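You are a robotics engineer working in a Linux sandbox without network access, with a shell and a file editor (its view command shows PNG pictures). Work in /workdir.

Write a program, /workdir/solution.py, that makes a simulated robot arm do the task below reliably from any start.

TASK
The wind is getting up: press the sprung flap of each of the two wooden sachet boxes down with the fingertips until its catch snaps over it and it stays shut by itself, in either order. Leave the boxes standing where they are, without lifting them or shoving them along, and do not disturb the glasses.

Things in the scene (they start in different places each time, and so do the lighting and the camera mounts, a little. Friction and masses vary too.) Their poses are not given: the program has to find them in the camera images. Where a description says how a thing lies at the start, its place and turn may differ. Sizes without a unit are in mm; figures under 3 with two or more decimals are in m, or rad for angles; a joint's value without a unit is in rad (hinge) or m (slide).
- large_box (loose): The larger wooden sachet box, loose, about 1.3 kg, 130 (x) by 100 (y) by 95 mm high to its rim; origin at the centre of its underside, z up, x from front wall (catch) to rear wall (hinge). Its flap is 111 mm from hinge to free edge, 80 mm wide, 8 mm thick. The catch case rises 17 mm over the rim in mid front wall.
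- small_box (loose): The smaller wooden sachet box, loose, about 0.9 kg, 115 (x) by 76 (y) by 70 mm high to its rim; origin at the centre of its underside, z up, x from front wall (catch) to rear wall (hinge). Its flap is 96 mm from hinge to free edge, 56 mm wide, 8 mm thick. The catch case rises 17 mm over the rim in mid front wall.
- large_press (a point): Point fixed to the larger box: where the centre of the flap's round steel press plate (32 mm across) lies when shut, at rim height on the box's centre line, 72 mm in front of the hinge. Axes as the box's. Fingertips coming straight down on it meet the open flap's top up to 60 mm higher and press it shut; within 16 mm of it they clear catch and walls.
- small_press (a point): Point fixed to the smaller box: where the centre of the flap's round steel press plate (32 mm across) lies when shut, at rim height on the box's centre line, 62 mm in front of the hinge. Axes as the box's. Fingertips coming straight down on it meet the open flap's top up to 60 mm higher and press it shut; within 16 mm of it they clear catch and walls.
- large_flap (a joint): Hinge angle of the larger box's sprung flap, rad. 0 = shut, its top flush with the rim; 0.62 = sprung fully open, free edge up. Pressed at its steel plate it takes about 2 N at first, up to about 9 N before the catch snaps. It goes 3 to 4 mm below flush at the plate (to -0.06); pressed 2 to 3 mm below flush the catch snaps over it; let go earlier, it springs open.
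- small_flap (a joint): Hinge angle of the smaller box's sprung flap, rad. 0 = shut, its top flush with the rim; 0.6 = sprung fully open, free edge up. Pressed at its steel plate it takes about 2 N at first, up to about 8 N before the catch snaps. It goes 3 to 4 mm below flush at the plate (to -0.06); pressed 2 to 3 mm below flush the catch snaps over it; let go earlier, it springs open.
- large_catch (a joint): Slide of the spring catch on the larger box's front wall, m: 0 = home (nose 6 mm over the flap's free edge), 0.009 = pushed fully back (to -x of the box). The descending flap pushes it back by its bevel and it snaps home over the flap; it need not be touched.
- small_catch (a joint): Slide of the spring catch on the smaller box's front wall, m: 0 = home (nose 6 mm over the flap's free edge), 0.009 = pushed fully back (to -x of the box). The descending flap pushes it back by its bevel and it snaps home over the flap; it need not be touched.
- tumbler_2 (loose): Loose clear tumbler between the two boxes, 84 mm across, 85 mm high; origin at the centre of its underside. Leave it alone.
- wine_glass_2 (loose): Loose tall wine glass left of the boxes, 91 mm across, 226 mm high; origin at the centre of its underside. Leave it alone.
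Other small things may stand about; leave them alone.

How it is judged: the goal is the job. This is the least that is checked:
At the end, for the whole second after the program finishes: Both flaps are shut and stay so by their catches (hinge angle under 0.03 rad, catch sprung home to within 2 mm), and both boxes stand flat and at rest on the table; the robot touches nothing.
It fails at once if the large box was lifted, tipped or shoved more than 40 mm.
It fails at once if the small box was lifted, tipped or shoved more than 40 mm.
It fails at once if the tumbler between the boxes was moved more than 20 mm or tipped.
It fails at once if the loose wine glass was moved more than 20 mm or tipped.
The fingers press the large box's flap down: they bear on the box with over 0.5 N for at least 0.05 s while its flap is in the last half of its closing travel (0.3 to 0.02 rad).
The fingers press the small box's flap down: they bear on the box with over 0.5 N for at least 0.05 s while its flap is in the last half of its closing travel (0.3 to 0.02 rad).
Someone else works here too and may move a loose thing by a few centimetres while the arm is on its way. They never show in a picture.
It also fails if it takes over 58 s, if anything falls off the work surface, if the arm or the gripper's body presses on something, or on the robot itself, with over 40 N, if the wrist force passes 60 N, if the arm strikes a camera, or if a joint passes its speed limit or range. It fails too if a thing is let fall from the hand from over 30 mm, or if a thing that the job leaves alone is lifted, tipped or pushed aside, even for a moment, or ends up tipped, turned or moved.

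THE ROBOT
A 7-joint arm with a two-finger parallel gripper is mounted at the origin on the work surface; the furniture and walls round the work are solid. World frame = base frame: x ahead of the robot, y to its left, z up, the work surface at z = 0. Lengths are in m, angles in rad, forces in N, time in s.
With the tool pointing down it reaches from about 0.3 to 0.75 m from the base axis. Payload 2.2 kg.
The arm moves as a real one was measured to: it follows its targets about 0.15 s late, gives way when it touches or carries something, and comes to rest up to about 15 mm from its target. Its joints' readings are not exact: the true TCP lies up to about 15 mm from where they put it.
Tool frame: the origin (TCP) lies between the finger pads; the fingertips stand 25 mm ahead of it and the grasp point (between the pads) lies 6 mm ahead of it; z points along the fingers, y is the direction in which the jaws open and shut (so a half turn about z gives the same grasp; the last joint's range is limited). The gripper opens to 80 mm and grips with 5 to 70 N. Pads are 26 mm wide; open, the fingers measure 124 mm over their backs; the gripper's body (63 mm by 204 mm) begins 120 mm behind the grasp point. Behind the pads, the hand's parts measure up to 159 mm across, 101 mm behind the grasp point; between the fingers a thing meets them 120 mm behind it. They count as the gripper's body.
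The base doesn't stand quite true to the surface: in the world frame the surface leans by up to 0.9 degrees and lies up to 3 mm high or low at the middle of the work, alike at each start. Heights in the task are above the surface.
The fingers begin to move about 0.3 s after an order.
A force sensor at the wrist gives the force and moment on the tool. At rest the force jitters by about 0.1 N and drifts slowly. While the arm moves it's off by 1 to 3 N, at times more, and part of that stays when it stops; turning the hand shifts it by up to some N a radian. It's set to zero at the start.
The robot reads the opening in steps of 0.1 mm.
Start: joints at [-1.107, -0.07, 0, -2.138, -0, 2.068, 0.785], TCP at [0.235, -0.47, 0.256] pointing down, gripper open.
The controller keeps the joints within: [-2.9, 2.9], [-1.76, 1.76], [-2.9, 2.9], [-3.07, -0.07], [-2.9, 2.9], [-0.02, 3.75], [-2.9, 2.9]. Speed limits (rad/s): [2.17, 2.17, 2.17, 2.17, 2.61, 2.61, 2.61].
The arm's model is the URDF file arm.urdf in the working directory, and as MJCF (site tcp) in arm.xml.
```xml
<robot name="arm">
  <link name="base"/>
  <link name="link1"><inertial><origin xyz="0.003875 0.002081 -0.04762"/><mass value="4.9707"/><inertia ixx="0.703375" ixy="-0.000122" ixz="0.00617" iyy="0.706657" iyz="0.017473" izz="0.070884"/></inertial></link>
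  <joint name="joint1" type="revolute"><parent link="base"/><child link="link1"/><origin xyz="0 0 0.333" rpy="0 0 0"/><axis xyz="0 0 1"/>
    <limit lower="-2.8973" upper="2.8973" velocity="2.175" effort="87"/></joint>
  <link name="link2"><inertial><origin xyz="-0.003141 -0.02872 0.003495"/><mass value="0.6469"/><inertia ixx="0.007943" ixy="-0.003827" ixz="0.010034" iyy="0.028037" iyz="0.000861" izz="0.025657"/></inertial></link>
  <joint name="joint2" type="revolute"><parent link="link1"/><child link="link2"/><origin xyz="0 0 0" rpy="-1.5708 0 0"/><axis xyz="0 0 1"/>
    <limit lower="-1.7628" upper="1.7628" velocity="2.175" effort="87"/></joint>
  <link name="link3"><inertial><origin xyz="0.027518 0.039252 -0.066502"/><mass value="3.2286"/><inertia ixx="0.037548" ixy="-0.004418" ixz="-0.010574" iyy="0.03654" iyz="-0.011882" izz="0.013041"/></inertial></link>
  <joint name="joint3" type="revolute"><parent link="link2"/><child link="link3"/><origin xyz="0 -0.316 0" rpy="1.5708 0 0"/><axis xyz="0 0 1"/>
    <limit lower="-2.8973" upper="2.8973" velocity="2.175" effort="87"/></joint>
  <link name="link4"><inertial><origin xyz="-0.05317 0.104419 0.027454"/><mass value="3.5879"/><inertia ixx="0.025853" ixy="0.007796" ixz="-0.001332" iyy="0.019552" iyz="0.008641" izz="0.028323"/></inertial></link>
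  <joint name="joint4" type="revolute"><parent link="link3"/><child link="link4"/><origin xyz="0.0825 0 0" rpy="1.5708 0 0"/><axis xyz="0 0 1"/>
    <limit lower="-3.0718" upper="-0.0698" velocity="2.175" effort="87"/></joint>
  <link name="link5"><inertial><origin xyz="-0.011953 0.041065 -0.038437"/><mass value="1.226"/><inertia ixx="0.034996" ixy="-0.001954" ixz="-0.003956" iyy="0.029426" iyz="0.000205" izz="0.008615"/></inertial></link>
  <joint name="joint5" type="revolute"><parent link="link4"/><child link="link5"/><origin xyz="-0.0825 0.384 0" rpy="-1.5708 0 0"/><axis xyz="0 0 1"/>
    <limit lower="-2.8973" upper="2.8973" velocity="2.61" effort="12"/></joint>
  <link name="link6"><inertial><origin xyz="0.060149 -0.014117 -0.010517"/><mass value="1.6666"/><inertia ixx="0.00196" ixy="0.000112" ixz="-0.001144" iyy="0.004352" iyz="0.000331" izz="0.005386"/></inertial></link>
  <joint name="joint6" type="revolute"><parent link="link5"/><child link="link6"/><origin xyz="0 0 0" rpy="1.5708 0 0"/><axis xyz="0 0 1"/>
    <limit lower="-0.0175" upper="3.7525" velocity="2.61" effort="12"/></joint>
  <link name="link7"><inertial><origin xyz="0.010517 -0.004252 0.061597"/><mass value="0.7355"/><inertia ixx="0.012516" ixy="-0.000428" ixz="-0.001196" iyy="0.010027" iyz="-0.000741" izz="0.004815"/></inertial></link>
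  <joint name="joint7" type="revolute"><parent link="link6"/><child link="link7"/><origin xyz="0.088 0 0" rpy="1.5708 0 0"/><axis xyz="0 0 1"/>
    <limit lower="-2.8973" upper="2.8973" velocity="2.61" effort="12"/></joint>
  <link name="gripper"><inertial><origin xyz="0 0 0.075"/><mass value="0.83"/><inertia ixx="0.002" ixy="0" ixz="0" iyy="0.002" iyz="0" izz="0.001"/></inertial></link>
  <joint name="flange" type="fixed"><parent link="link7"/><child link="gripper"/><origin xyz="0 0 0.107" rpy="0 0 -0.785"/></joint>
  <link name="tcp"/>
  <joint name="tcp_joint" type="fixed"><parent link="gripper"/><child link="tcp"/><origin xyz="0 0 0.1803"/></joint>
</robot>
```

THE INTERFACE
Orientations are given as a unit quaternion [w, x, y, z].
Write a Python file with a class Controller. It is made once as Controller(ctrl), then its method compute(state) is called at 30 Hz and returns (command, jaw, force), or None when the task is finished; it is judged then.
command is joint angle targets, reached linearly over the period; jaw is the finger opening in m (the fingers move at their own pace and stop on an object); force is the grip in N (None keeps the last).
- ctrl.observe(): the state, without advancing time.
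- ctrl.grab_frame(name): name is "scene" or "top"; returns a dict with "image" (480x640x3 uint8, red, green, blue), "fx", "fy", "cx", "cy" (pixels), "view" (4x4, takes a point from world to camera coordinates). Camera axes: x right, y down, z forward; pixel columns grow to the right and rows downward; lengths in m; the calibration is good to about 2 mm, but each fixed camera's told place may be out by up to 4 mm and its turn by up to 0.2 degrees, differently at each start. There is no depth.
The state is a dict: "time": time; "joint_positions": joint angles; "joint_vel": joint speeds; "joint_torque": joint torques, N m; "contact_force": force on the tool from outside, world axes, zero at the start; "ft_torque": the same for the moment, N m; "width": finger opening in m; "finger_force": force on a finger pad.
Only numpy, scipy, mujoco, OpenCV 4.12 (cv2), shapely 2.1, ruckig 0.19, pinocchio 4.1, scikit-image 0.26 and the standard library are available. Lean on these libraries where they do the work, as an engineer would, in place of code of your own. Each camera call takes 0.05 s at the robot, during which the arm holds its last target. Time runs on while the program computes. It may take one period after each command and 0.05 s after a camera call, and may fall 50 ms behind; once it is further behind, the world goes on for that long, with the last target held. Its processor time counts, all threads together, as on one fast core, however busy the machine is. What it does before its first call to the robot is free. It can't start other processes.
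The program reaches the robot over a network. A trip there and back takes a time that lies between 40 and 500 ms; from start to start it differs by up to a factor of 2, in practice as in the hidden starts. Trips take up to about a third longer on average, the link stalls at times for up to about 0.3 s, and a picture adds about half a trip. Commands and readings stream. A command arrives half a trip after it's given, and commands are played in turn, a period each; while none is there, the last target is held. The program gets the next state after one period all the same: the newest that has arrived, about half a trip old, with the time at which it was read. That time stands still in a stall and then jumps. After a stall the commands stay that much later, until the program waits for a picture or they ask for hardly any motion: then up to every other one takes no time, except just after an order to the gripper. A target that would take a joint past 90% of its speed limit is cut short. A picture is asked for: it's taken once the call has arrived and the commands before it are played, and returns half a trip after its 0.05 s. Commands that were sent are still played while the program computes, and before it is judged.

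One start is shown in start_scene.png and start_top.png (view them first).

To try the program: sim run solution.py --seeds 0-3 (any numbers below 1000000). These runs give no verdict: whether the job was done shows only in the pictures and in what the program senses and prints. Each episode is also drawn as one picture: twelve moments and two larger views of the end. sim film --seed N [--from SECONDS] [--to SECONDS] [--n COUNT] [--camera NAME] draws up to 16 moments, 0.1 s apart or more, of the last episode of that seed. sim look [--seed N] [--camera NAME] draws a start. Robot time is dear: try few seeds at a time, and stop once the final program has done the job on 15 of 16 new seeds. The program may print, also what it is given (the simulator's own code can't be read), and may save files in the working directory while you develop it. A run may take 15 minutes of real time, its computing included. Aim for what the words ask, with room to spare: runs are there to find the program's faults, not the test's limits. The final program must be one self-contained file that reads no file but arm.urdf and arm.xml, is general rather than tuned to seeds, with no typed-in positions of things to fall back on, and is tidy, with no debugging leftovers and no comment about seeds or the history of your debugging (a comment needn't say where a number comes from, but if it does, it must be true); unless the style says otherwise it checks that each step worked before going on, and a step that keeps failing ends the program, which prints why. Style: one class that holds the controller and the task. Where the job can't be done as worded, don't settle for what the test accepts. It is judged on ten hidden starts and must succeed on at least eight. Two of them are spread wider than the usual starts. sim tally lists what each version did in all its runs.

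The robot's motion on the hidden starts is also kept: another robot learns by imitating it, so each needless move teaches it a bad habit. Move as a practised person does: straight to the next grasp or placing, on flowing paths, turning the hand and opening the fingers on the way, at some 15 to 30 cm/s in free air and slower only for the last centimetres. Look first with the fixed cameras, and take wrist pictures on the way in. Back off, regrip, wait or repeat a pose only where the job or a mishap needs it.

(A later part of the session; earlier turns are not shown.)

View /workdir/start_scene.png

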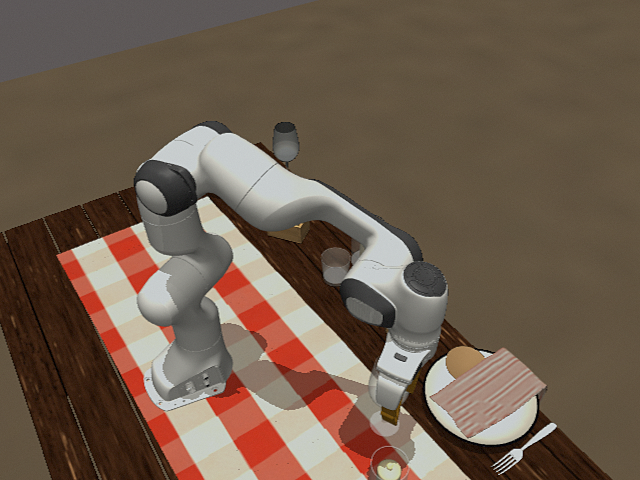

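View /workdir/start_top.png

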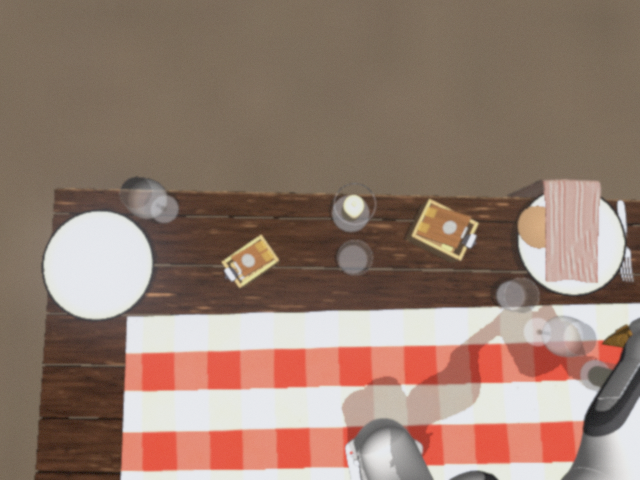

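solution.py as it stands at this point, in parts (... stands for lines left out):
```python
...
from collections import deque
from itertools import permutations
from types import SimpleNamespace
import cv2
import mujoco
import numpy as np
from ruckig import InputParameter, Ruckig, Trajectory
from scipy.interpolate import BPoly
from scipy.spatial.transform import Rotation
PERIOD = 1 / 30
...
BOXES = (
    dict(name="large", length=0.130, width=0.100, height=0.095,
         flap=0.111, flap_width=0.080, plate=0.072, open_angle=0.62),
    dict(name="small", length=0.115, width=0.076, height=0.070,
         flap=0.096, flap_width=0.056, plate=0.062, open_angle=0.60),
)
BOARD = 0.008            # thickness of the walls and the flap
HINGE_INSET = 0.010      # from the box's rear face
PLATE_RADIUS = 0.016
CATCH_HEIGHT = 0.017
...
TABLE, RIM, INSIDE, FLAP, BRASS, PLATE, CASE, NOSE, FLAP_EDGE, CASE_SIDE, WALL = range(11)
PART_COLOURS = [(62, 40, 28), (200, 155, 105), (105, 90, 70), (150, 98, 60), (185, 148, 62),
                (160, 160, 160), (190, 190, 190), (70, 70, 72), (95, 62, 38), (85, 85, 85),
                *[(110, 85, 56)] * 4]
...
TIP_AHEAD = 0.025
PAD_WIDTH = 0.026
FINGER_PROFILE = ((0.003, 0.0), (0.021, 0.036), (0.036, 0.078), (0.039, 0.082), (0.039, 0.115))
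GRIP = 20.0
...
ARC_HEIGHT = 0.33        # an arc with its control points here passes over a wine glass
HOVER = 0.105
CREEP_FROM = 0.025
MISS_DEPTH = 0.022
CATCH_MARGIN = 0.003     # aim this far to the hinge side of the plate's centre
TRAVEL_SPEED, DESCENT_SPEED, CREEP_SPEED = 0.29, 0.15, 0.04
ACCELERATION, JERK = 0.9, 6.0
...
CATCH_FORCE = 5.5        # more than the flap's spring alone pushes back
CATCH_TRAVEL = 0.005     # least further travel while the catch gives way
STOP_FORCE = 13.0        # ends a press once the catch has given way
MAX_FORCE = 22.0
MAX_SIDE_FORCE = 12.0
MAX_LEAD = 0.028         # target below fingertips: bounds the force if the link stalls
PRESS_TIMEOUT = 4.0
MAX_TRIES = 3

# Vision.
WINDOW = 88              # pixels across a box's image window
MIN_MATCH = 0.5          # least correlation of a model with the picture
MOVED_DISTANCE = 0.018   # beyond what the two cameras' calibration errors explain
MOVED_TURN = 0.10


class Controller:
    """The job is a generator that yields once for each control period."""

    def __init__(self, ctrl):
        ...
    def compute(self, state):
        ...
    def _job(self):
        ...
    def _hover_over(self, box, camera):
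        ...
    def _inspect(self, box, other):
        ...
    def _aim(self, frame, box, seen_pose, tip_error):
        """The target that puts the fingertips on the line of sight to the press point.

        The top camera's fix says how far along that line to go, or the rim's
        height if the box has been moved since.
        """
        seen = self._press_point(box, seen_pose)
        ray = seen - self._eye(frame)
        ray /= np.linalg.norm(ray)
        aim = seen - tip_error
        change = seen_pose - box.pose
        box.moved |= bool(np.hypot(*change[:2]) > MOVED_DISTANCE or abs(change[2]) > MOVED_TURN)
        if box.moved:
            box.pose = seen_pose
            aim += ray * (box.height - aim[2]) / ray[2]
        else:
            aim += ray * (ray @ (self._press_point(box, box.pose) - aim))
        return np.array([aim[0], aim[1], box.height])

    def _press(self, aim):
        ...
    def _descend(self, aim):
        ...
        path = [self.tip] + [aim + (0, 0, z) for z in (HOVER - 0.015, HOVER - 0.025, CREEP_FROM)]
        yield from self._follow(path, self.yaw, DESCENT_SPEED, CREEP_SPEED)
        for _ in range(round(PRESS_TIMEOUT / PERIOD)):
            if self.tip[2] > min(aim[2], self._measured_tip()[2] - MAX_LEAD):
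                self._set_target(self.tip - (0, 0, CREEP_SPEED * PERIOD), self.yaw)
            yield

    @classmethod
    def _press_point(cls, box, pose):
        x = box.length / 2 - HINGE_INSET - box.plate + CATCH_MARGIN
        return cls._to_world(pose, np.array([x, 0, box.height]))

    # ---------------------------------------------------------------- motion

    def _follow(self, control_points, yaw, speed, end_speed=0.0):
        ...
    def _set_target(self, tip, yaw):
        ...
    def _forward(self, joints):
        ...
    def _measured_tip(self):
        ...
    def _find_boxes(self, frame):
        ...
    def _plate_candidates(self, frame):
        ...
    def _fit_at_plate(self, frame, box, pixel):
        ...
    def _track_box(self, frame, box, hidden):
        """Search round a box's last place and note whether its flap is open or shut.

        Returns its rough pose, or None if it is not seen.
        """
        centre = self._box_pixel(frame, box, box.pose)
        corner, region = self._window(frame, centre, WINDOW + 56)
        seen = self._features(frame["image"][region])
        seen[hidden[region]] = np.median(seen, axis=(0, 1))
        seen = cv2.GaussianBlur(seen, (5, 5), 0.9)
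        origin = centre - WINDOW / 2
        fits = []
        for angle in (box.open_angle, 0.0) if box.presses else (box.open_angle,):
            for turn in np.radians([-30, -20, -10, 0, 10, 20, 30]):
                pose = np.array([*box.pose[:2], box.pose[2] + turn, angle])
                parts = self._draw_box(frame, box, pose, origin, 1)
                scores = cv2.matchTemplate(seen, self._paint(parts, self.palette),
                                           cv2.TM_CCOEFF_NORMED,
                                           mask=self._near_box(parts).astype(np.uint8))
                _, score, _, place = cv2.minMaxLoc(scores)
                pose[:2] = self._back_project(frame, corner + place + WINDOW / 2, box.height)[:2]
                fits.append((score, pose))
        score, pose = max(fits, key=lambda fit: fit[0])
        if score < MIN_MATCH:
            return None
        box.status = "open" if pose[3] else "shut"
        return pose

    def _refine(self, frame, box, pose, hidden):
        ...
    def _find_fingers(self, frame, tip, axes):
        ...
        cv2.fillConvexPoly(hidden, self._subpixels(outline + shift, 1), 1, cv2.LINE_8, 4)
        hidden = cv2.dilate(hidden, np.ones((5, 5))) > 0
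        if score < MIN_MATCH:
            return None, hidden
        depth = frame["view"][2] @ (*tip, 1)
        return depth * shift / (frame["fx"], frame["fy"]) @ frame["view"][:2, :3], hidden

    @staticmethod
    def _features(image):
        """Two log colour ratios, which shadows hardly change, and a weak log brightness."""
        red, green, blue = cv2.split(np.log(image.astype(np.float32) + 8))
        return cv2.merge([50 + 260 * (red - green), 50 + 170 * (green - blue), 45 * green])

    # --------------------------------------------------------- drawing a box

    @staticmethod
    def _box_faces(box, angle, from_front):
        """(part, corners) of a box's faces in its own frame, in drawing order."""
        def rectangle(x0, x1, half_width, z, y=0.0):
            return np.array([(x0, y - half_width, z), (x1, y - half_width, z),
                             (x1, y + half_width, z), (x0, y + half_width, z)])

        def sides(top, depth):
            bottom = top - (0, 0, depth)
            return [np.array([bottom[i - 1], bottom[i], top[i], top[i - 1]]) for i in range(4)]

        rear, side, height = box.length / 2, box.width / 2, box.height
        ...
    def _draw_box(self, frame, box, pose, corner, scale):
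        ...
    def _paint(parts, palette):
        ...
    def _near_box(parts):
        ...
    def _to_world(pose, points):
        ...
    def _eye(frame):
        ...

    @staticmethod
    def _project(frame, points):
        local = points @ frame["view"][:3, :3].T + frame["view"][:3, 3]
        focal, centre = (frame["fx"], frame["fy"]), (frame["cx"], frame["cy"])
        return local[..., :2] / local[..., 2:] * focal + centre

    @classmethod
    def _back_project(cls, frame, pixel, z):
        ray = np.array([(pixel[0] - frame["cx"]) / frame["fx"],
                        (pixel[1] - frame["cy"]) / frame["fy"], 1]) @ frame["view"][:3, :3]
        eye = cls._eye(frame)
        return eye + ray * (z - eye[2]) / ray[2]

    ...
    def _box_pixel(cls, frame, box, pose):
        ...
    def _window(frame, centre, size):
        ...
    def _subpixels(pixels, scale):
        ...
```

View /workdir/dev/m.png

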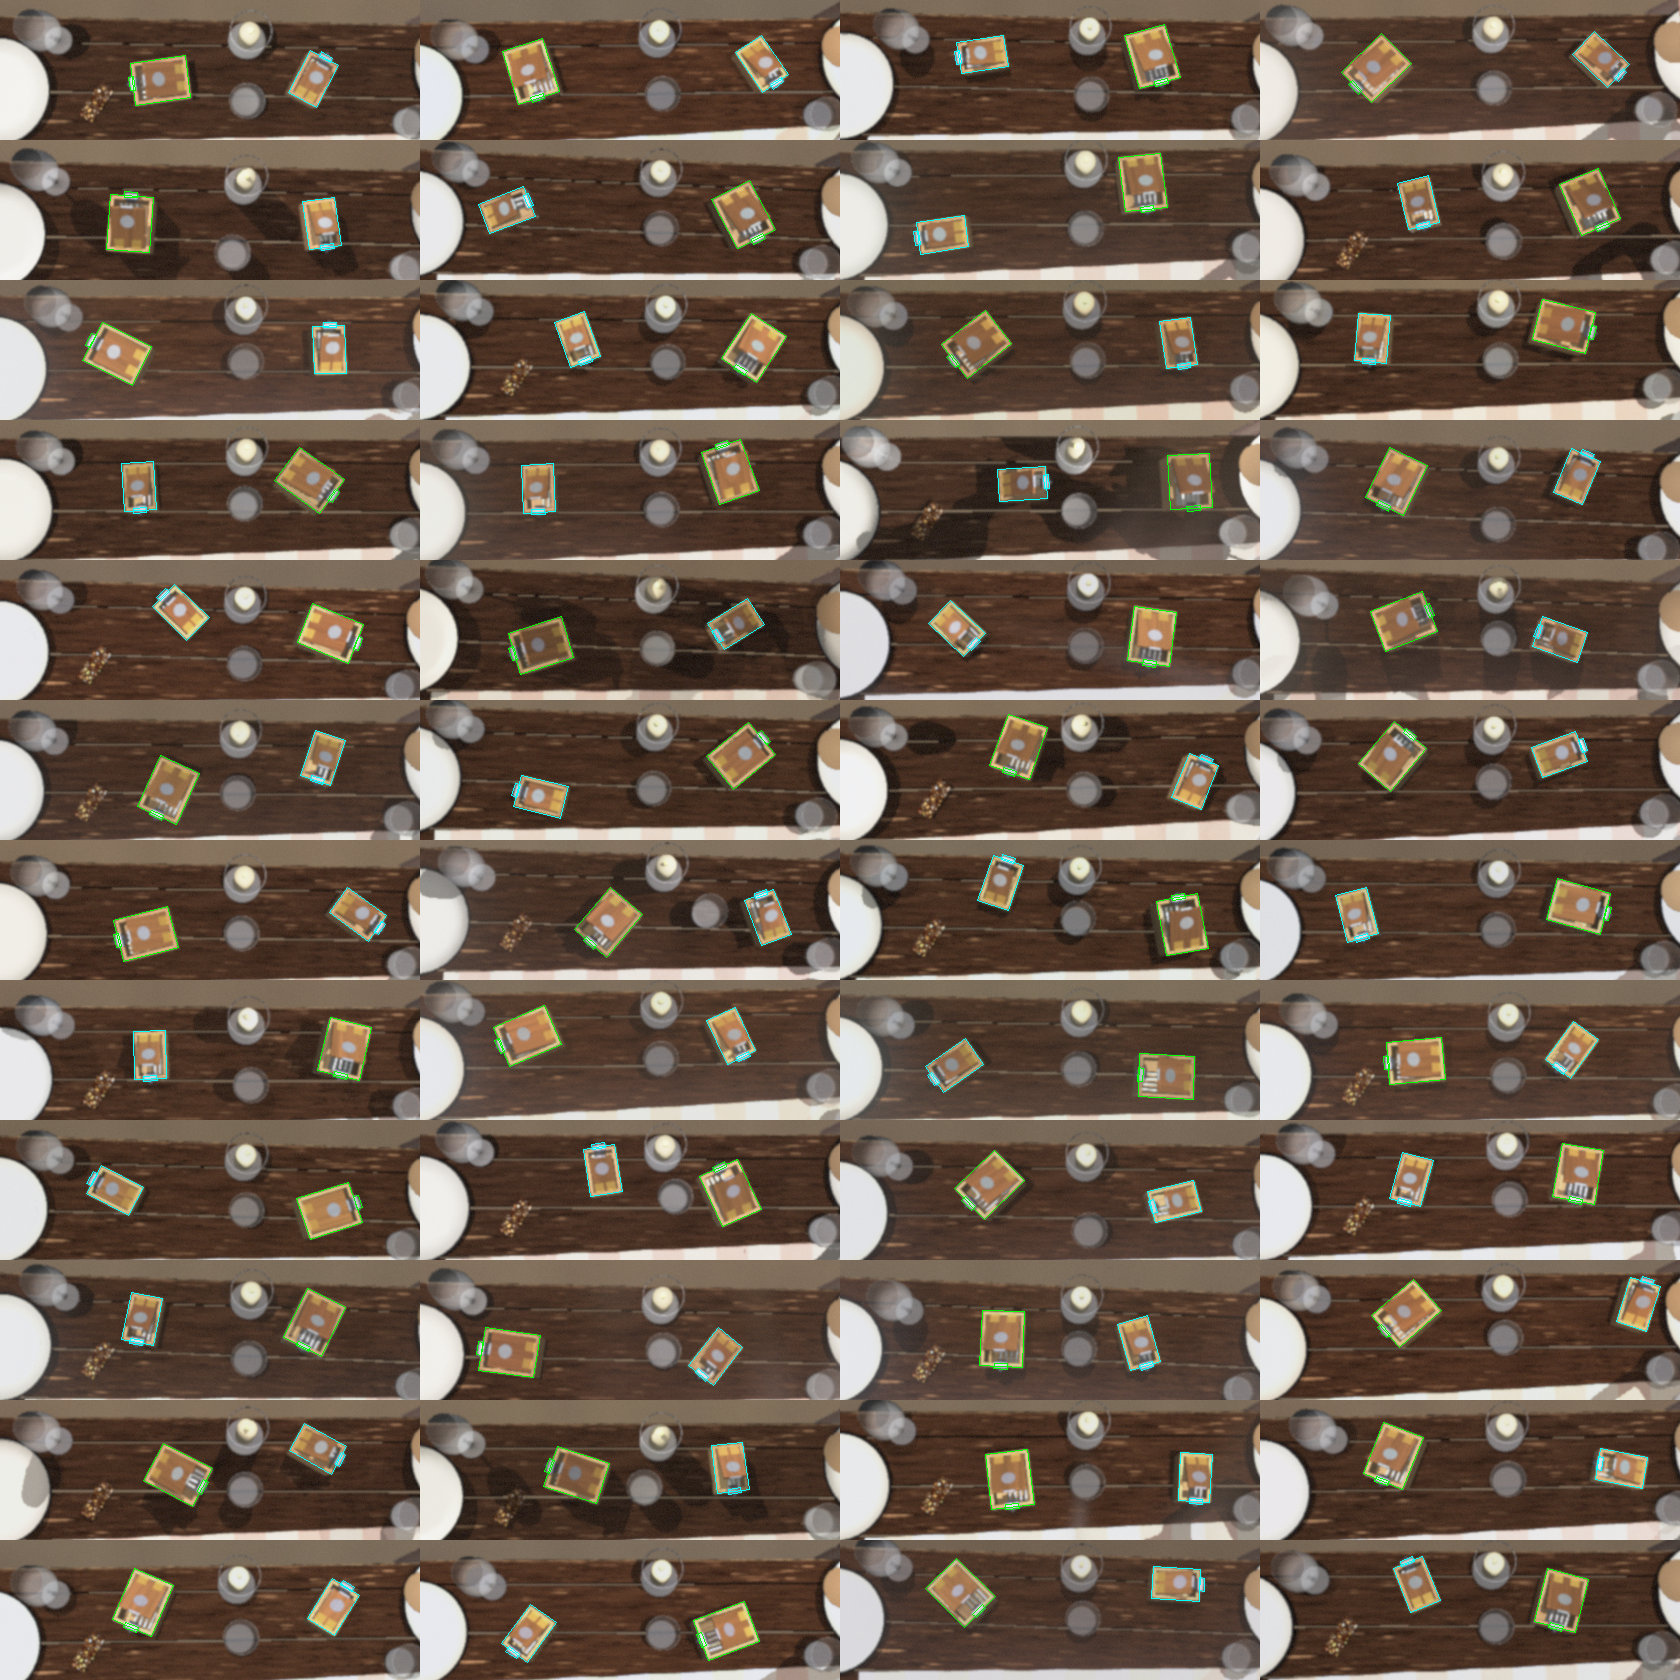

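```bash
cd /workdir; python3 - <<'E'
s=open('solution.py').read()
s=s.replace("""        for angle in (box.open_angle, 0.0) if box.presses else (box.open_angle,):
            for turn in np.radians([-30, -20, -10, 0, 10, 20, 30]):
""","""        for turn in np.radians([0, -10, 10, -20, 20, -30, 30]):
            for angle in (box.open_angle, 0.0) if box.presses else (box.open_angle,):
""")
s=s.replace("""        score, pose = max(fits, key=lambda fit: fit[0])
        if score < MIN_MATCH:
""","""            score, pose = max(fits, key=lambda fit: fit[0])
            if score > GOOD_MATCH and not self._has_moved(box, pose):
                break
        if score < MIN_MATCH:
""")
s=s.replace("""        change = seen_pose - box.pose
        box.moved |= bool(np.hypot(*change[:2]) > MOVED_DISTANCE or abs(change[2]) > MOVED_TURN)
""","""        box.moved = box.moved or self._has_moved(box, seen_pose)
""")
s=s.replace("""    @classmethod
    def _press_point""","""    @staticmethod
    def _has_moved(box, seen_pose):
        change = seen_pose - box.pose
        return np.hypot(*change[:2]) > MOVED_DISTANCE or abs(change[2]) > MOVED_TURN

    @classmethod
    def _press_point""")
s=s.replace("""MIN_MATCH = 0.5          # least correlation of a model with the picture
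""","""MIN_MATCH = 0.42         # least correlation of a model with the picture
GOOD_MATCH = 0.6         # good enough to search no further
""")
open('solution.py','w').write(s)
E
cat > dev/wrap.txt <<'E'

import pickle, time as _t
_Base=Controller
np.set_printoptions(precision=1,suppress=True,linewidth=150)
class Controller(_Base):
    def __init__(s,c):
        super().__init__(c);s.log=[];s.pics=[]
    def compute(s,st):
        r=super().compute(st)
        s.log.append(np.r_[st['time'],s.tip,s._forward(st['joint_positions'])[0],st['contact_force'],st['width']])
        if r is None:
            n='dev/run_%d.pkl'%(_t.time_ns()//1000);print(n);pickle.dump((s.log,s.pics,s.B),open(n,'wb'))
        return r
    def _find_boxes(s,f):
        B=super()._find_boxes(f);s.B=sorted([dict(vars(b)) for b in B],key=lambda b:b['pose'][1]);s.top=f;return B
    def _find_fingers(s,f,x,R):
        s.pics.append((f,x,R));return super()._find_fingers(f,x,R)
    def _aim(s,f,b,p,e):
        d=(p-b.pose)[:3]*1e3;P=s._press_point(b,b.pose);a=super()._aim(f,b,p,e);print('%.2f'%s.state['time'],b.name,P*1e3,'seen',d,'tip',e*1e3,'aim',(a-P)[:2]*1e3,b.moved);return a
    def _press(s,a):
        r=yield from super()._press(a);print('%.2f'%s.state['time'],'felt',r,(s._measured_tip()-a)*1e3);return r
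E
cat solution.py dev/wrap.txt > dev/logged.py; sim run dev/logged.py --seeds 10-13
```

```text
seed 10: ran (13.71 s, 0.26 s of it while the program computed)
  peaks (forces smoothed over 0.04 s; joint_speed as a share of its limit): {'wrist_N': 25.91, 'joint_speed': 0.31}
  printed:
    3.23 small [ 489.  -192.8   70. ] seen [9.1 9.2 1.2] tip [-4.3  5.9  2.5] aim [ 8.8 -1.2] False
    5.13 felt True [-4.4 -1.1  6.6]
    8.66 large [477.  375.2  95. ] seen [5.4 6.  8.2] tip [-4.3  1.7 -1.3] aim [7.3 0.3] False
    10.82 felt True [-2.6  0.8 -1.1]
    Done: both flaps are seen to stay shut.
    dev/run_1799215843015505.pkl
seed 11: ran (13.09 s, 0.26 s of it while the program computed)
  peaks (forces smoothed over 0.04 s; joint_speed as a share of its limit): {'wrist_N': 31.16, 'joint_speed': 0.3}
  printed:
    3.18 small [ 457.8 -107.2   70. ] seen [ 2.2  3.5 11.7] tip [-10.1   3.   -3.6] aim [11.  -1.1] False
    5.24 felt True [-5.   0.3  4.1]
    8.38 large [475.8 350.5  95. ] seen [-1.8 -1.   3.5] tip [-13.1   0.1  -8. ] aim [11.9 -0.2] False
    10.46 felt True [ 1.4  0.6 -1.3]
    Done: both flaps are seen to stay shut.
    dev/run_1799215843541330.pkl
seed 12: ran (13.2 s, 0.31 s of it while the program computed)
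  peaks (forces smoothed over 0.04 s; joint_speed as a share of its limit): {'wrist_N': 26.48, 'joint_speed': 0.29}
  printed:
    3.16 large [ 465.2 -126.4   95. ] seen [ 6.1 -0.8  2.9] tip [-4.3  1.3 -1.4] aim [ 9.3 -3.3] False
    5.07 felt True [-5.5 -0.4  4. ]
    8.43 small [480.7 444.3  70. ] seen [ -1.7  -8.8 -10.3] tip [4.7 4.6 6.8] aim [-3.8 -8.3] False
    10.62 felt True [-0.8 -3.6 -1.1]
    Done: both flaps are seen to stay shut.
    dev/run_1799215843222060.pkl
seed 13: ran (13.47 s, 0.3 s of it while the program computed)
  peaks (forces smoothed over 0.04 s; joint_speed as a share of its limit): {'wrist_N': 25.08, 'joint_speed': 0.29}
  printed:
    3.43 large [515.3 -55.5  95. ] seen [3.1 6.  9.6] tip [-5.   4.3  0.8] aim [ 5.7 -1.1] False
    5.43 felt True [-6.   0.5  3.7]
    8.64 small [413.8 436.3  70. ] seen [-1.   0.3  0.2] tip [-5.2  0.3 -2.9] aim [4.3 0.3] False
    10.78 felt True [-1.1  2.2 -2.2]
    Done: both flaps are seen to stay shut.
    dev/run_1799215844704668.pkl
seed 10 drawn, picture: /workdir/pics/film_8_10.png
seed 11 drawn, picture: /workdir/pics/film_8_11.png
seed 12 drawn, picture: /workdir/pics/film_8_12.png
seed 13 drawn, picture: /workdir/pics/film_8_13.png
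4 run
```

View /workdir/pics/film_8_12.png

```bash
cd /workdir; cat > dev/off2.py <<'E'
import sys,pickle,glob,time,copy;sys.path.insert(0,'.')
import solution as S,numpy as np,cv2
np.set_printoptions(precision=1,suppress=True,linewidth=150)
c=S.Controller(None);sc=[];mm=cv2.minMaxLoc
def spy(a): r=mm(a);sc.append(r[1]);return r
cv2.minMaxLoc=spy
rng=np.random.default_rng(0);D=[]
for p in sorted(glob.glob('dev/ex_*.pkl')):
    log,pics,B=pickle.load(open(p,'rb'))
    D.append(([(pics[i][1]['scene'],*pics[i][2]) for i in(1,4,6)],sorted(c._find_boxes(pics[0][1]['top']),key=lambda b:b.pose[1])))
for p in sorted(glob.glob('dev/run_*.pkl')):
    log,pics,B=pickle.load(open(p,'rb'))
    if len(pics)==3: D.append((pics,[S.SimpleNamespace(**b) for b in B]))
col={};T=[]
for pics,B in D:
    out=''
    for i,k,truth in((0,0,'open'),(1,0,'shut'),(1,1,'open'),(2,1,'shut')):
        f,x,R=pics[i];b=B[k];b.presses=1
        e,h=c._find_fingers(f,x,R);fs=sc[-1];sc.clear();pose=c._track_box(f,b,h);so,ss=max(sc[::2]),max(sc[1::2]);r=c._refine(f,b,pose,h)
        E=[]
        for _ in range(5):
            b2=copy.copy(b);b2.pose=r+rng.uniform(-1,1,4)*[.05,.05,.5,0];E.append(c._refine(f,b2,c._track_box(f,b2,h),h)-r)
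        out+=' | %s%s f%.2f o%.2f s%.2f err%.1f'%(truth,'' if truth==b.status else '!!',fs,so,ss,np.abs(E)[:,:2].max()*1e3)
        cor,reg=c._window(f,c._box_pixel(f,b,r),S.WINDOW);P=c._draw_box(f,b,r,cor,3)[1::3,1::3];n=c._near_box(P)&~h[reg];F=c._features(f['image'][reg])
        for q in np.unique(P[n]): col.setdefault(min(q,10),[]).append(F[n&(P==q)].mean(0))
    print(out)
for q in sorted(col):
    m=np.mean(col[q],0);g=m[2]/45;print(q,m,np.std(col[q],0),c.palette[q],np.exp([g+(m[0]-50)/260,g,g-(m[1]-50)/170])-8)
E
python3 dev/off2.py; python3 -c "
import pickle,numpy as np
np.set_printoptions(precision=1,suppress=True,linewidth=150)
L=np.array(pickle.load(open('dev/run_1799215843541330.pkl','rb'))[0])
for i,l in enumerate(L[:175]):
  if i%3==0 or 4.5<l[0]<5.6: print('%.2f'%l[0],l[1:4]*1e3,l[4:7]*1e3,l[7:10],'%.3f'%l[10])
"
```

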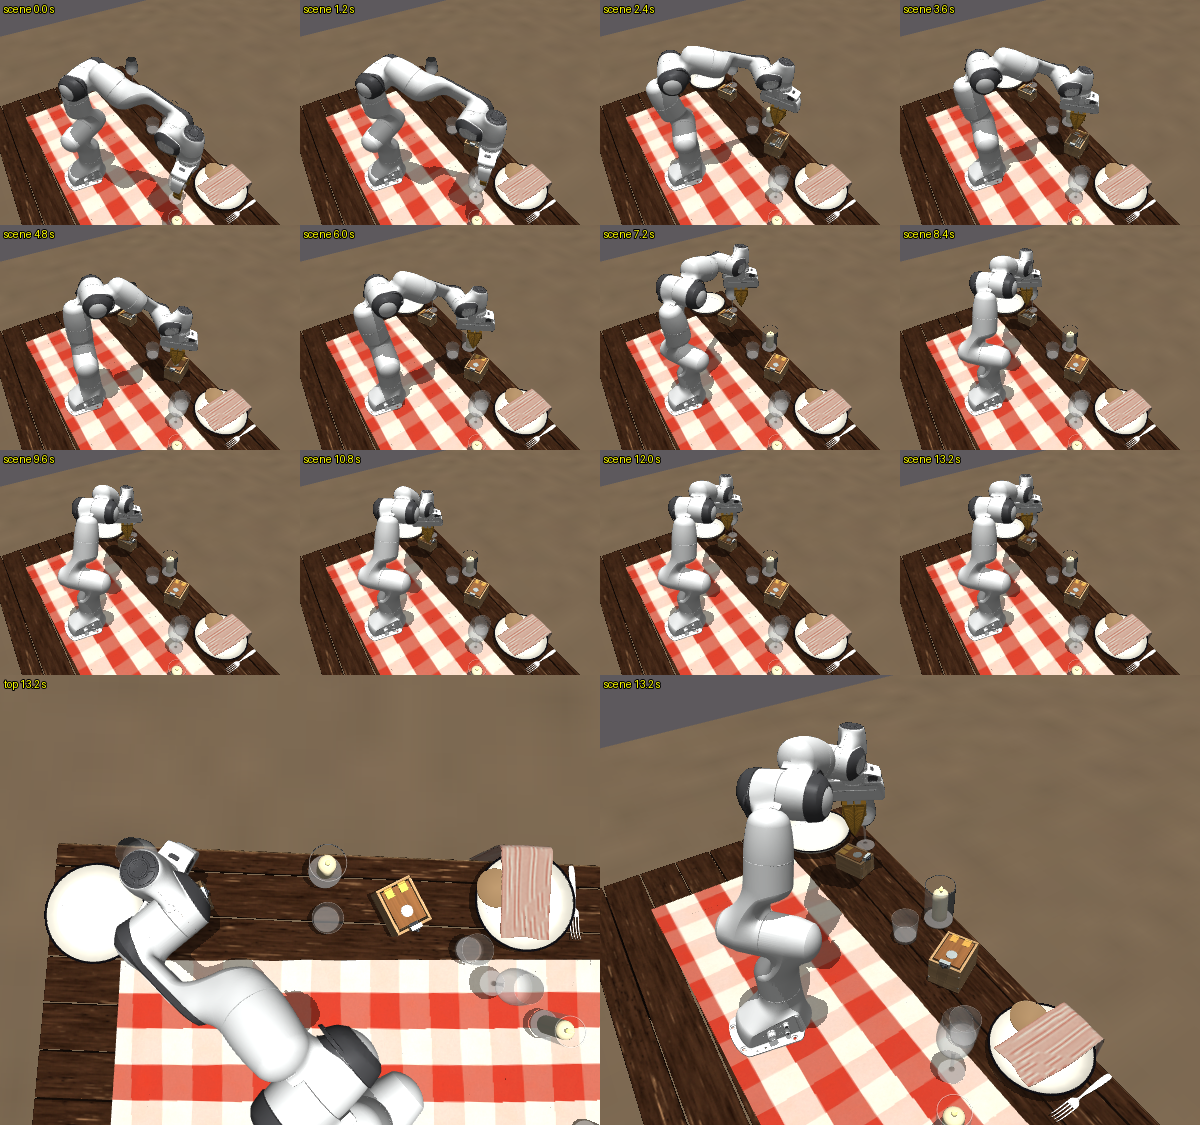

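```text
 | open f0.93 o0.81 s0.55 err0.0 | shut f0.94 o0.50 s0.89 err0.1 | open f0.94 o0.78 s0.36 err0.2 | shut f0.94 o0.39 s0.84 err0.0
 | open f0.92 o0.62 s0.42 err0.1 | shut f0.93 o0.42 s0.73 err0.0 | open f0.93 o0.70 s0.63 err0.1 | shut f0.94 o0.59 s0.76 err0.0
 | open f0.93 o0.76 s0.59 err0.1 | shut f0.93 o0.60 s0.93 err0.0 | open f0.93 o0.72 s0.59 err0.1 | shut f0.93 o0.46 s0.74 err0.1
 | open f0.85 o0.76 s0.45 err0.0 | shut f0.66 o0.55 s0.85 err0.1 | open f0.66 o0.56 s0.48 err0.2 | shut f0.69 o0.39 s0.66 err0.1
 | open f0.93 o0.83 s0.59 err1.0 | shut f0.94 o0.67 s0.90 err0.1 | open f0.94 o0.76 s0.52 err0.1 | shut f0.93 o0.41 s0.85 err0.1
 | open f0.94 o0.53 s0.37 err0.1 | shut f0.92 o0.33 s0.71 err0.1 | open f0.92 o0.75 s0.45 err0.1 | shut f0.93 o0.48 s0.82 err0.1
0 [136.7 106.3 168.4] [20.1 12.7 13.5] [148.1  98.9 174.2] [50.9 34.2 22.3]
1 [107.5 115.  215.3] [ 4.3  6.7 10.3] [113.4 112.3 229.2] [141.3 111.7  73.7]
2 [100.6 110.8 205.1] [17.7 18.1  7.4] [ 87.   88.8 206.3] [107.9  87.4  58.7]
3 [143.6 133.6 198.1] [ 7.8  9.7 11. ] [153.8 125.5 209.9] [109.1  73.7  41.9]
4 [110.8 177.4 214.6] [ 8.3 12.6 13.4] [105.3 186.2 227.2] [140.8 109.8  47.7]
5 [ 53.8  60.4 215.7] [ 9.5  6.  13.6] [ 50.   50.  230.6] [114.4 112.6 105.5]
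6 [ 52.4  57.9 221. ] [14.6  5.4 17. ] [ 50.  50. 238.] [129.  127.8 121.6]
7 [ 73.5  73.1 192.3] [36.4 34.3 13.5] [ 50.   45.7 196.1] [70.5 63.7 54.6]
8 [121.4 113.2 191.5] [8.3 7.2 9.2] [150.4 121.4 191.2] [84.8 62.6 40.6]
9 [ 48.6  55.7 194.5] [6.5 4.4 9.1] [ 50.  50. 204.] [66.9 67.3 64.8]
10 [105.3 111.5 197.9] [4.9 8.4 8.8] [111.9 113.5 204. ] [92.4 73.2 48.6]
0.00 [ 234.9 -469.5  229.7] [ 234.9 -469.5  229.7] [0. 0. 0.] 0.081
0.62 [ 234.9 -469.5  232. ] [ 234.9 -469.5  229.7] [0. 0. 0.] 0.081
0.72 [ 235.9 -467.8  241.4] [ 234.9 -469.5  229.7] [ 0.1 -0.   0.1] 0.081
0.82 [ 241.2 -459.2  256.9] [ 234.9 -469.5  229.6] [ 0.1 -0.2  0.1] 0.081
0.92 [ 252.3 -441.3  272.2] [ 235.1 -469.9  230.1] [-0.2  0.1 -1. ] 0.080
1.01 [ 266.2 -418.6  283.2] [ 237.2 -472.   235.4] [-1.  -1.1 -0.7] 0.074
1.12 [ 280.8 -394.9  290.6] [ 245.5 -465.4  251.8] [-2.1 -1.8 -2. ] 0.062
1.21 [ 295.7 -370.6  295.3] [ 257.4 -450.6  266.6] [-0.5 -0.3 -0.5] 0.054
1.32 [ 310.8 -346.2  298.1] [ 277.  -423.7  284.2] [-0.1 -0.8  1.4] 0.043
1.42 [ 325.9 -321.6  299.2] [ 293.7 -397.1  293.4] [ 1.  -1.3  0.4] 0.033
1.52 [ 341.  -297.   298.6] [ 307.4 -372.4  296.7] [0.8 0.6 0.6] 0.023
1.62 [ 356.1 -272.5  296.6] [ 321.9 -346.8  297.5] [-0.4 -0.4  0.3] 0.012
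1.72 [ 371.1 -248.1  292.9] [ 335.7 -324.2  297.5] [-0.7 -1.4  1.3] 0.003
1.82 [ 386.  -224.   287.4] [ 351.  -298.3  296.7] [ 0.7 -0.4  1.1] 0.001
1.92 [ 400.6 -200.2  280. ] [ 365.1 -271.9  294.7] [ 0.9  0.4 -0.3] 0.000
2.02 [ 414.8 -177.1  270.2] [ 377.7 -245.6  291.1] [ 1.4 -0.9  0.1] 0.000
2.12 [ 428.4 -155.1  257.4] [ 388.9 -219.4  286. ] [ 0.8  0.  -0.3] 0.000
2.21 [ 440.7 -135.   240.8] [ 399.5 -196.5  280.3] [ 0.6 -0.3 -0.1] 0.000
2.32 [ 450.6 -118.9  219.7] [ 413.1 -170.9  270.6] [ 1.6 -0.5 -0. ] 0.000
2.42 [ 456.  -110.1  198. ] [ 425.6 -149.   257.6] [ 1.6 -0.3  1.9] 0.000
2.52 [ 457.6 -107.5  182.8] [ 437.3 -129.4  240.1] [0.5 0.9 2.1] 0.000
2.62 [ 457.8 -107.2  176. ] [ 447.1 -112.9  216.3] [0.1 1.  0.9] 0.000
2.72 [ 457.8 -107.2  175. ] [ 451.6 -105.7  195.1] [ 0.7  1.3 -1. ] 0.000
2.82 [ 457.8 -107.2  175. ] [ 453.4 -104.7  177.7] [ 2.1  0.1 -0.9] 0.000
2.92 [ 457.8 -107.2  175. ] [ 454.4 -106.6  170.4] [ 0.4  0.2 -0.8] 0.000
3.23 [ 458.  -107.2  174.8] [ 455.6 -107.6  171.5] [0.5 0.3 0.1] 0.000
3.31 [ 460.2 -107.5  171.6] [ 455.6 -107.6  171.6] [ 0.5  0.4 -0. ] 0.000
3.42 [ 465.  -107.9  161.8] [ 455.6 -107.6  171.5] [0.5 0.4 0. ] 0.000
3.48 [ 467.7 -108.2  147.8] [ 455.6 -107.6  171.6] [0.5 0.4 0.1] 0.000
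3.62 [ 468.6 -108.3  133.3] [ 457.4 -107.7  170.6] [ 0.5 -0.1  1.5] 0.000
3.72 [ 468.8 -108.3  118.8] [ 459.9 -107.7  164.2] [0.1 0.9 1.2] 0.000
3.72 [ 468.8 -108.3  105.6] [ 459.9 -107.7  164.2] [0.1 0.9 1.2] 0.000
3.72 [ 468.8 -108.3   97.8] [ 459.9 -107.7  164.2] [0.1 0.9 1.2] 0.000
4.02 [ 468.8 -108.3   93.7] [ 463.7 -107.9  124.5] [1.2 0.8 0.5] 0.000
4.11 [ 468.8 -108.3   89.7] [ 464.8 -108.   123.3] [0.3 0.4 2.5] 0.000
4.22 [ 468.8 -108.3   85.7] [ 465.7 -108.2  120.4] [0.4 0.7 3.7] 0.000
4.32 [ 468.8 -108.3   81.7] [ 464.5 -107.9  110.2] [ 0.2 -0.3  1.8] 0.000
4.42 [ 468.8 -108.3   77.7] [ 463.7 -107.6   98.9] [-0.1  0.3  2. ] 0.000
4.52 [ 468.8 -108.3   73.7] [ 464.  -107.6   93.4] [-0.5  0.3  2.7] 0.000
4.55 [ 468.8 -108.3   72.3] [ 464.1 -107.6   92.1] [-0.8  0.3  2.9] 0.000
4.58 [ 468.8 -108.3   71. ] [ 464.3 -107.7   91.1] [-0.8  0.1  3. ] 0.000
4.61 [ 468.8 -108.3   69.7] [ 464.3 -107.7   90.4] [-1.   0.1  3.2] 0.000
4.63 [ 468.8 -108.3   68.3] [ 464.4 -107.7   89.8] [-1.   0.2  3.6] 0.000
4.67 [ 468.8 -108.3   67. ] [ 464.4 -107.7   88.8] [-0.8 -0.1  3.4] 0.000
4.72 [ 468.8 -108.3   65.7] [ 464.3 -107.7   87.7] [-1.4  0.1  5.7] 0.000
4.75 [ 468.8 -108.3   64.3] [ 464.2 -107.6   87. ] [-1.7  0.5  6.7] 0.000
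4.78 [ 468.8 -108.3   63. ] [ 464.1 -107.7   86.5] [-1.8  0.4  7.4] 0.000
4.82 [ 468.8 -108.3   61.7] [ 464.  -107.7   86.1] [-2.   0.3  8. ] 0.000
4.85 [ 468.8 -108.3   60.3] [ 464.  -107.7   85.7] [-1.9  0.3  8.7] 0.000
4.88 [ 468.8 -108.3   59. ] [ 463.9 -107.7   85.3] [-2.   0.3  9.2] 0.000
4.92 [ 468.8 -108.3   57.7] [ 463.8 -107.7   84.7] [-2.4  0.4  9.6] 0.000
4.96 [ 468.8 -108.3   56.3] [ 463.7 -107.7   83.9] [-2.4  0.1 10.5] 0.000
4.98 [ 468.8 -108.3   55. ] [ 463.6 -107.7   83.4] [-2.2 -0.3  9.3] 0.000
5.01 [ 468.8 -108.3   53.7] [ 463.5 -107.6   82.6] [-1.9 -0.4  7.4] 0.000
5.06 [ 468.8 -108.3   52.3] [ 463.2 -107.6   80.3] [-1.4 -0.5  4.4] 0.000
5.08 [ 468.8 -108.3   51. ] [ 463.1 -107.5   78.6] [-1.7 -0.2  4.5] 0.000
5.12 [ 468.8 -108.3   49.7] [ 463.  -107.5   76.2] [-1.5  0.3  4.9] 0.000
5.13 [ 468.8 -108.3   48.3] [ 463.1 -107.5   75. ] [-1.7  0.5  6.3] 0.000
5.17 [ 468.8 -108.3   47. ] [ 463.4 -107.6   73.3] [-5.9  0.6 24.7] 0.000
5.21 [ 468.8 -108.3   45.7] [ 463.6 -107.8   73.6] [-7.8  0.8 22.2] 0.000
5.24 [ 468.8 -108.3   45.7] [ 463.8 -108.    74.1] [-7.   1.4 17.8] 0.000
5.28 [ 468.8 -108.3   46. ] [ 463.5 -107.9   74. ] [-4.7  1.5 17.7] 0.000
5.32 [ 468.8 -108.3   46.7] [ 463.4 -107.9   73.9] [-5.1  1.6 18.3] 0.000
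5.36 [ 468.8 -108.3   48. ] [ 463.4 -107.9   73.9] [-4.7  1.5 18.5] 0.000
5.39 [ 468.8 -108.3   50.3] [ 463.3 -107.8   73.8] [-4.8  2.  19.5] 0.000
5.42 [ 468.8 -108.2   53.5] [ 463.3 -107.8   73.6] [-5.1  1.8 21.4] 0.000
5.45 [ 468.9 -108.    57.7] [ 463.2 -107.8   73.5] [-5.4  1.8 22.6] 0.000
5.48 [ 468.9 -107.7   62.9] [ 463.2 -107.8   73.4] [-5.8  1.8 24. ] 0.000
5.52 [ 468.9 -107.2   69.1] [ 463.2 -107.8   73.3] [-6.1  1.8 25.1] 0.000
5.56 [ 468.9 -106.4   76.3] [ 463.2 -107.8   73.1] [-6.4  1.7 26.7] 0.000
5.58 [ 468.9 -105.3   84.4] [ 463.2 -107.7   73.1] [-6.8  1.7 27.8] 0.000
5.61 [ 468.9 -103.7   93. ] [ 463.2 -107.8   73. ] [-7.1  1.7 28.8] 0.000
5.71 [469.  -96.2 120.6] [ 463.3 -107.8   72.8] [-7.5  1.7 30.4] 0.000
5.81 [469.2 -84.7 147.1] [ 463.5 -107.8   73.2] [-7.8  1.4 26.4] 0.000
5.92 [469.4 -69.6 171.8] [ 464.2 -108.    74.8] [-7.4  0.9 11.4] 0.000
6.02 [469.7 -51.1 194. ] [ 467.4 -107.4   79.3] [-2.7 -0.9  1.1] 0.000
6.10 [470.  -29.9 213.7] [ 473.8 -104.6   91.8] [-0.  -0.7 -1.3] 0.000
6.21 [470.4  -6.5 230.7] [480.6 -95.3 120.4] [ 1.2  0.1 -0.3] 0.000
6.32 [470.8  18.5 245.1] [482.2 -80.3 154.2] [ 1.2 -0.6 -0.1] 0.000
6.42 [471.2  44.9 257.1] [480.3 -62.2 182. ] [ 0.6  0.4 -0.4] 0.000
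6.50 [471.6  72.2 266.7] [478.3 -44.5 200.9] [-1.1  0.2 -0. ] 0.000
```

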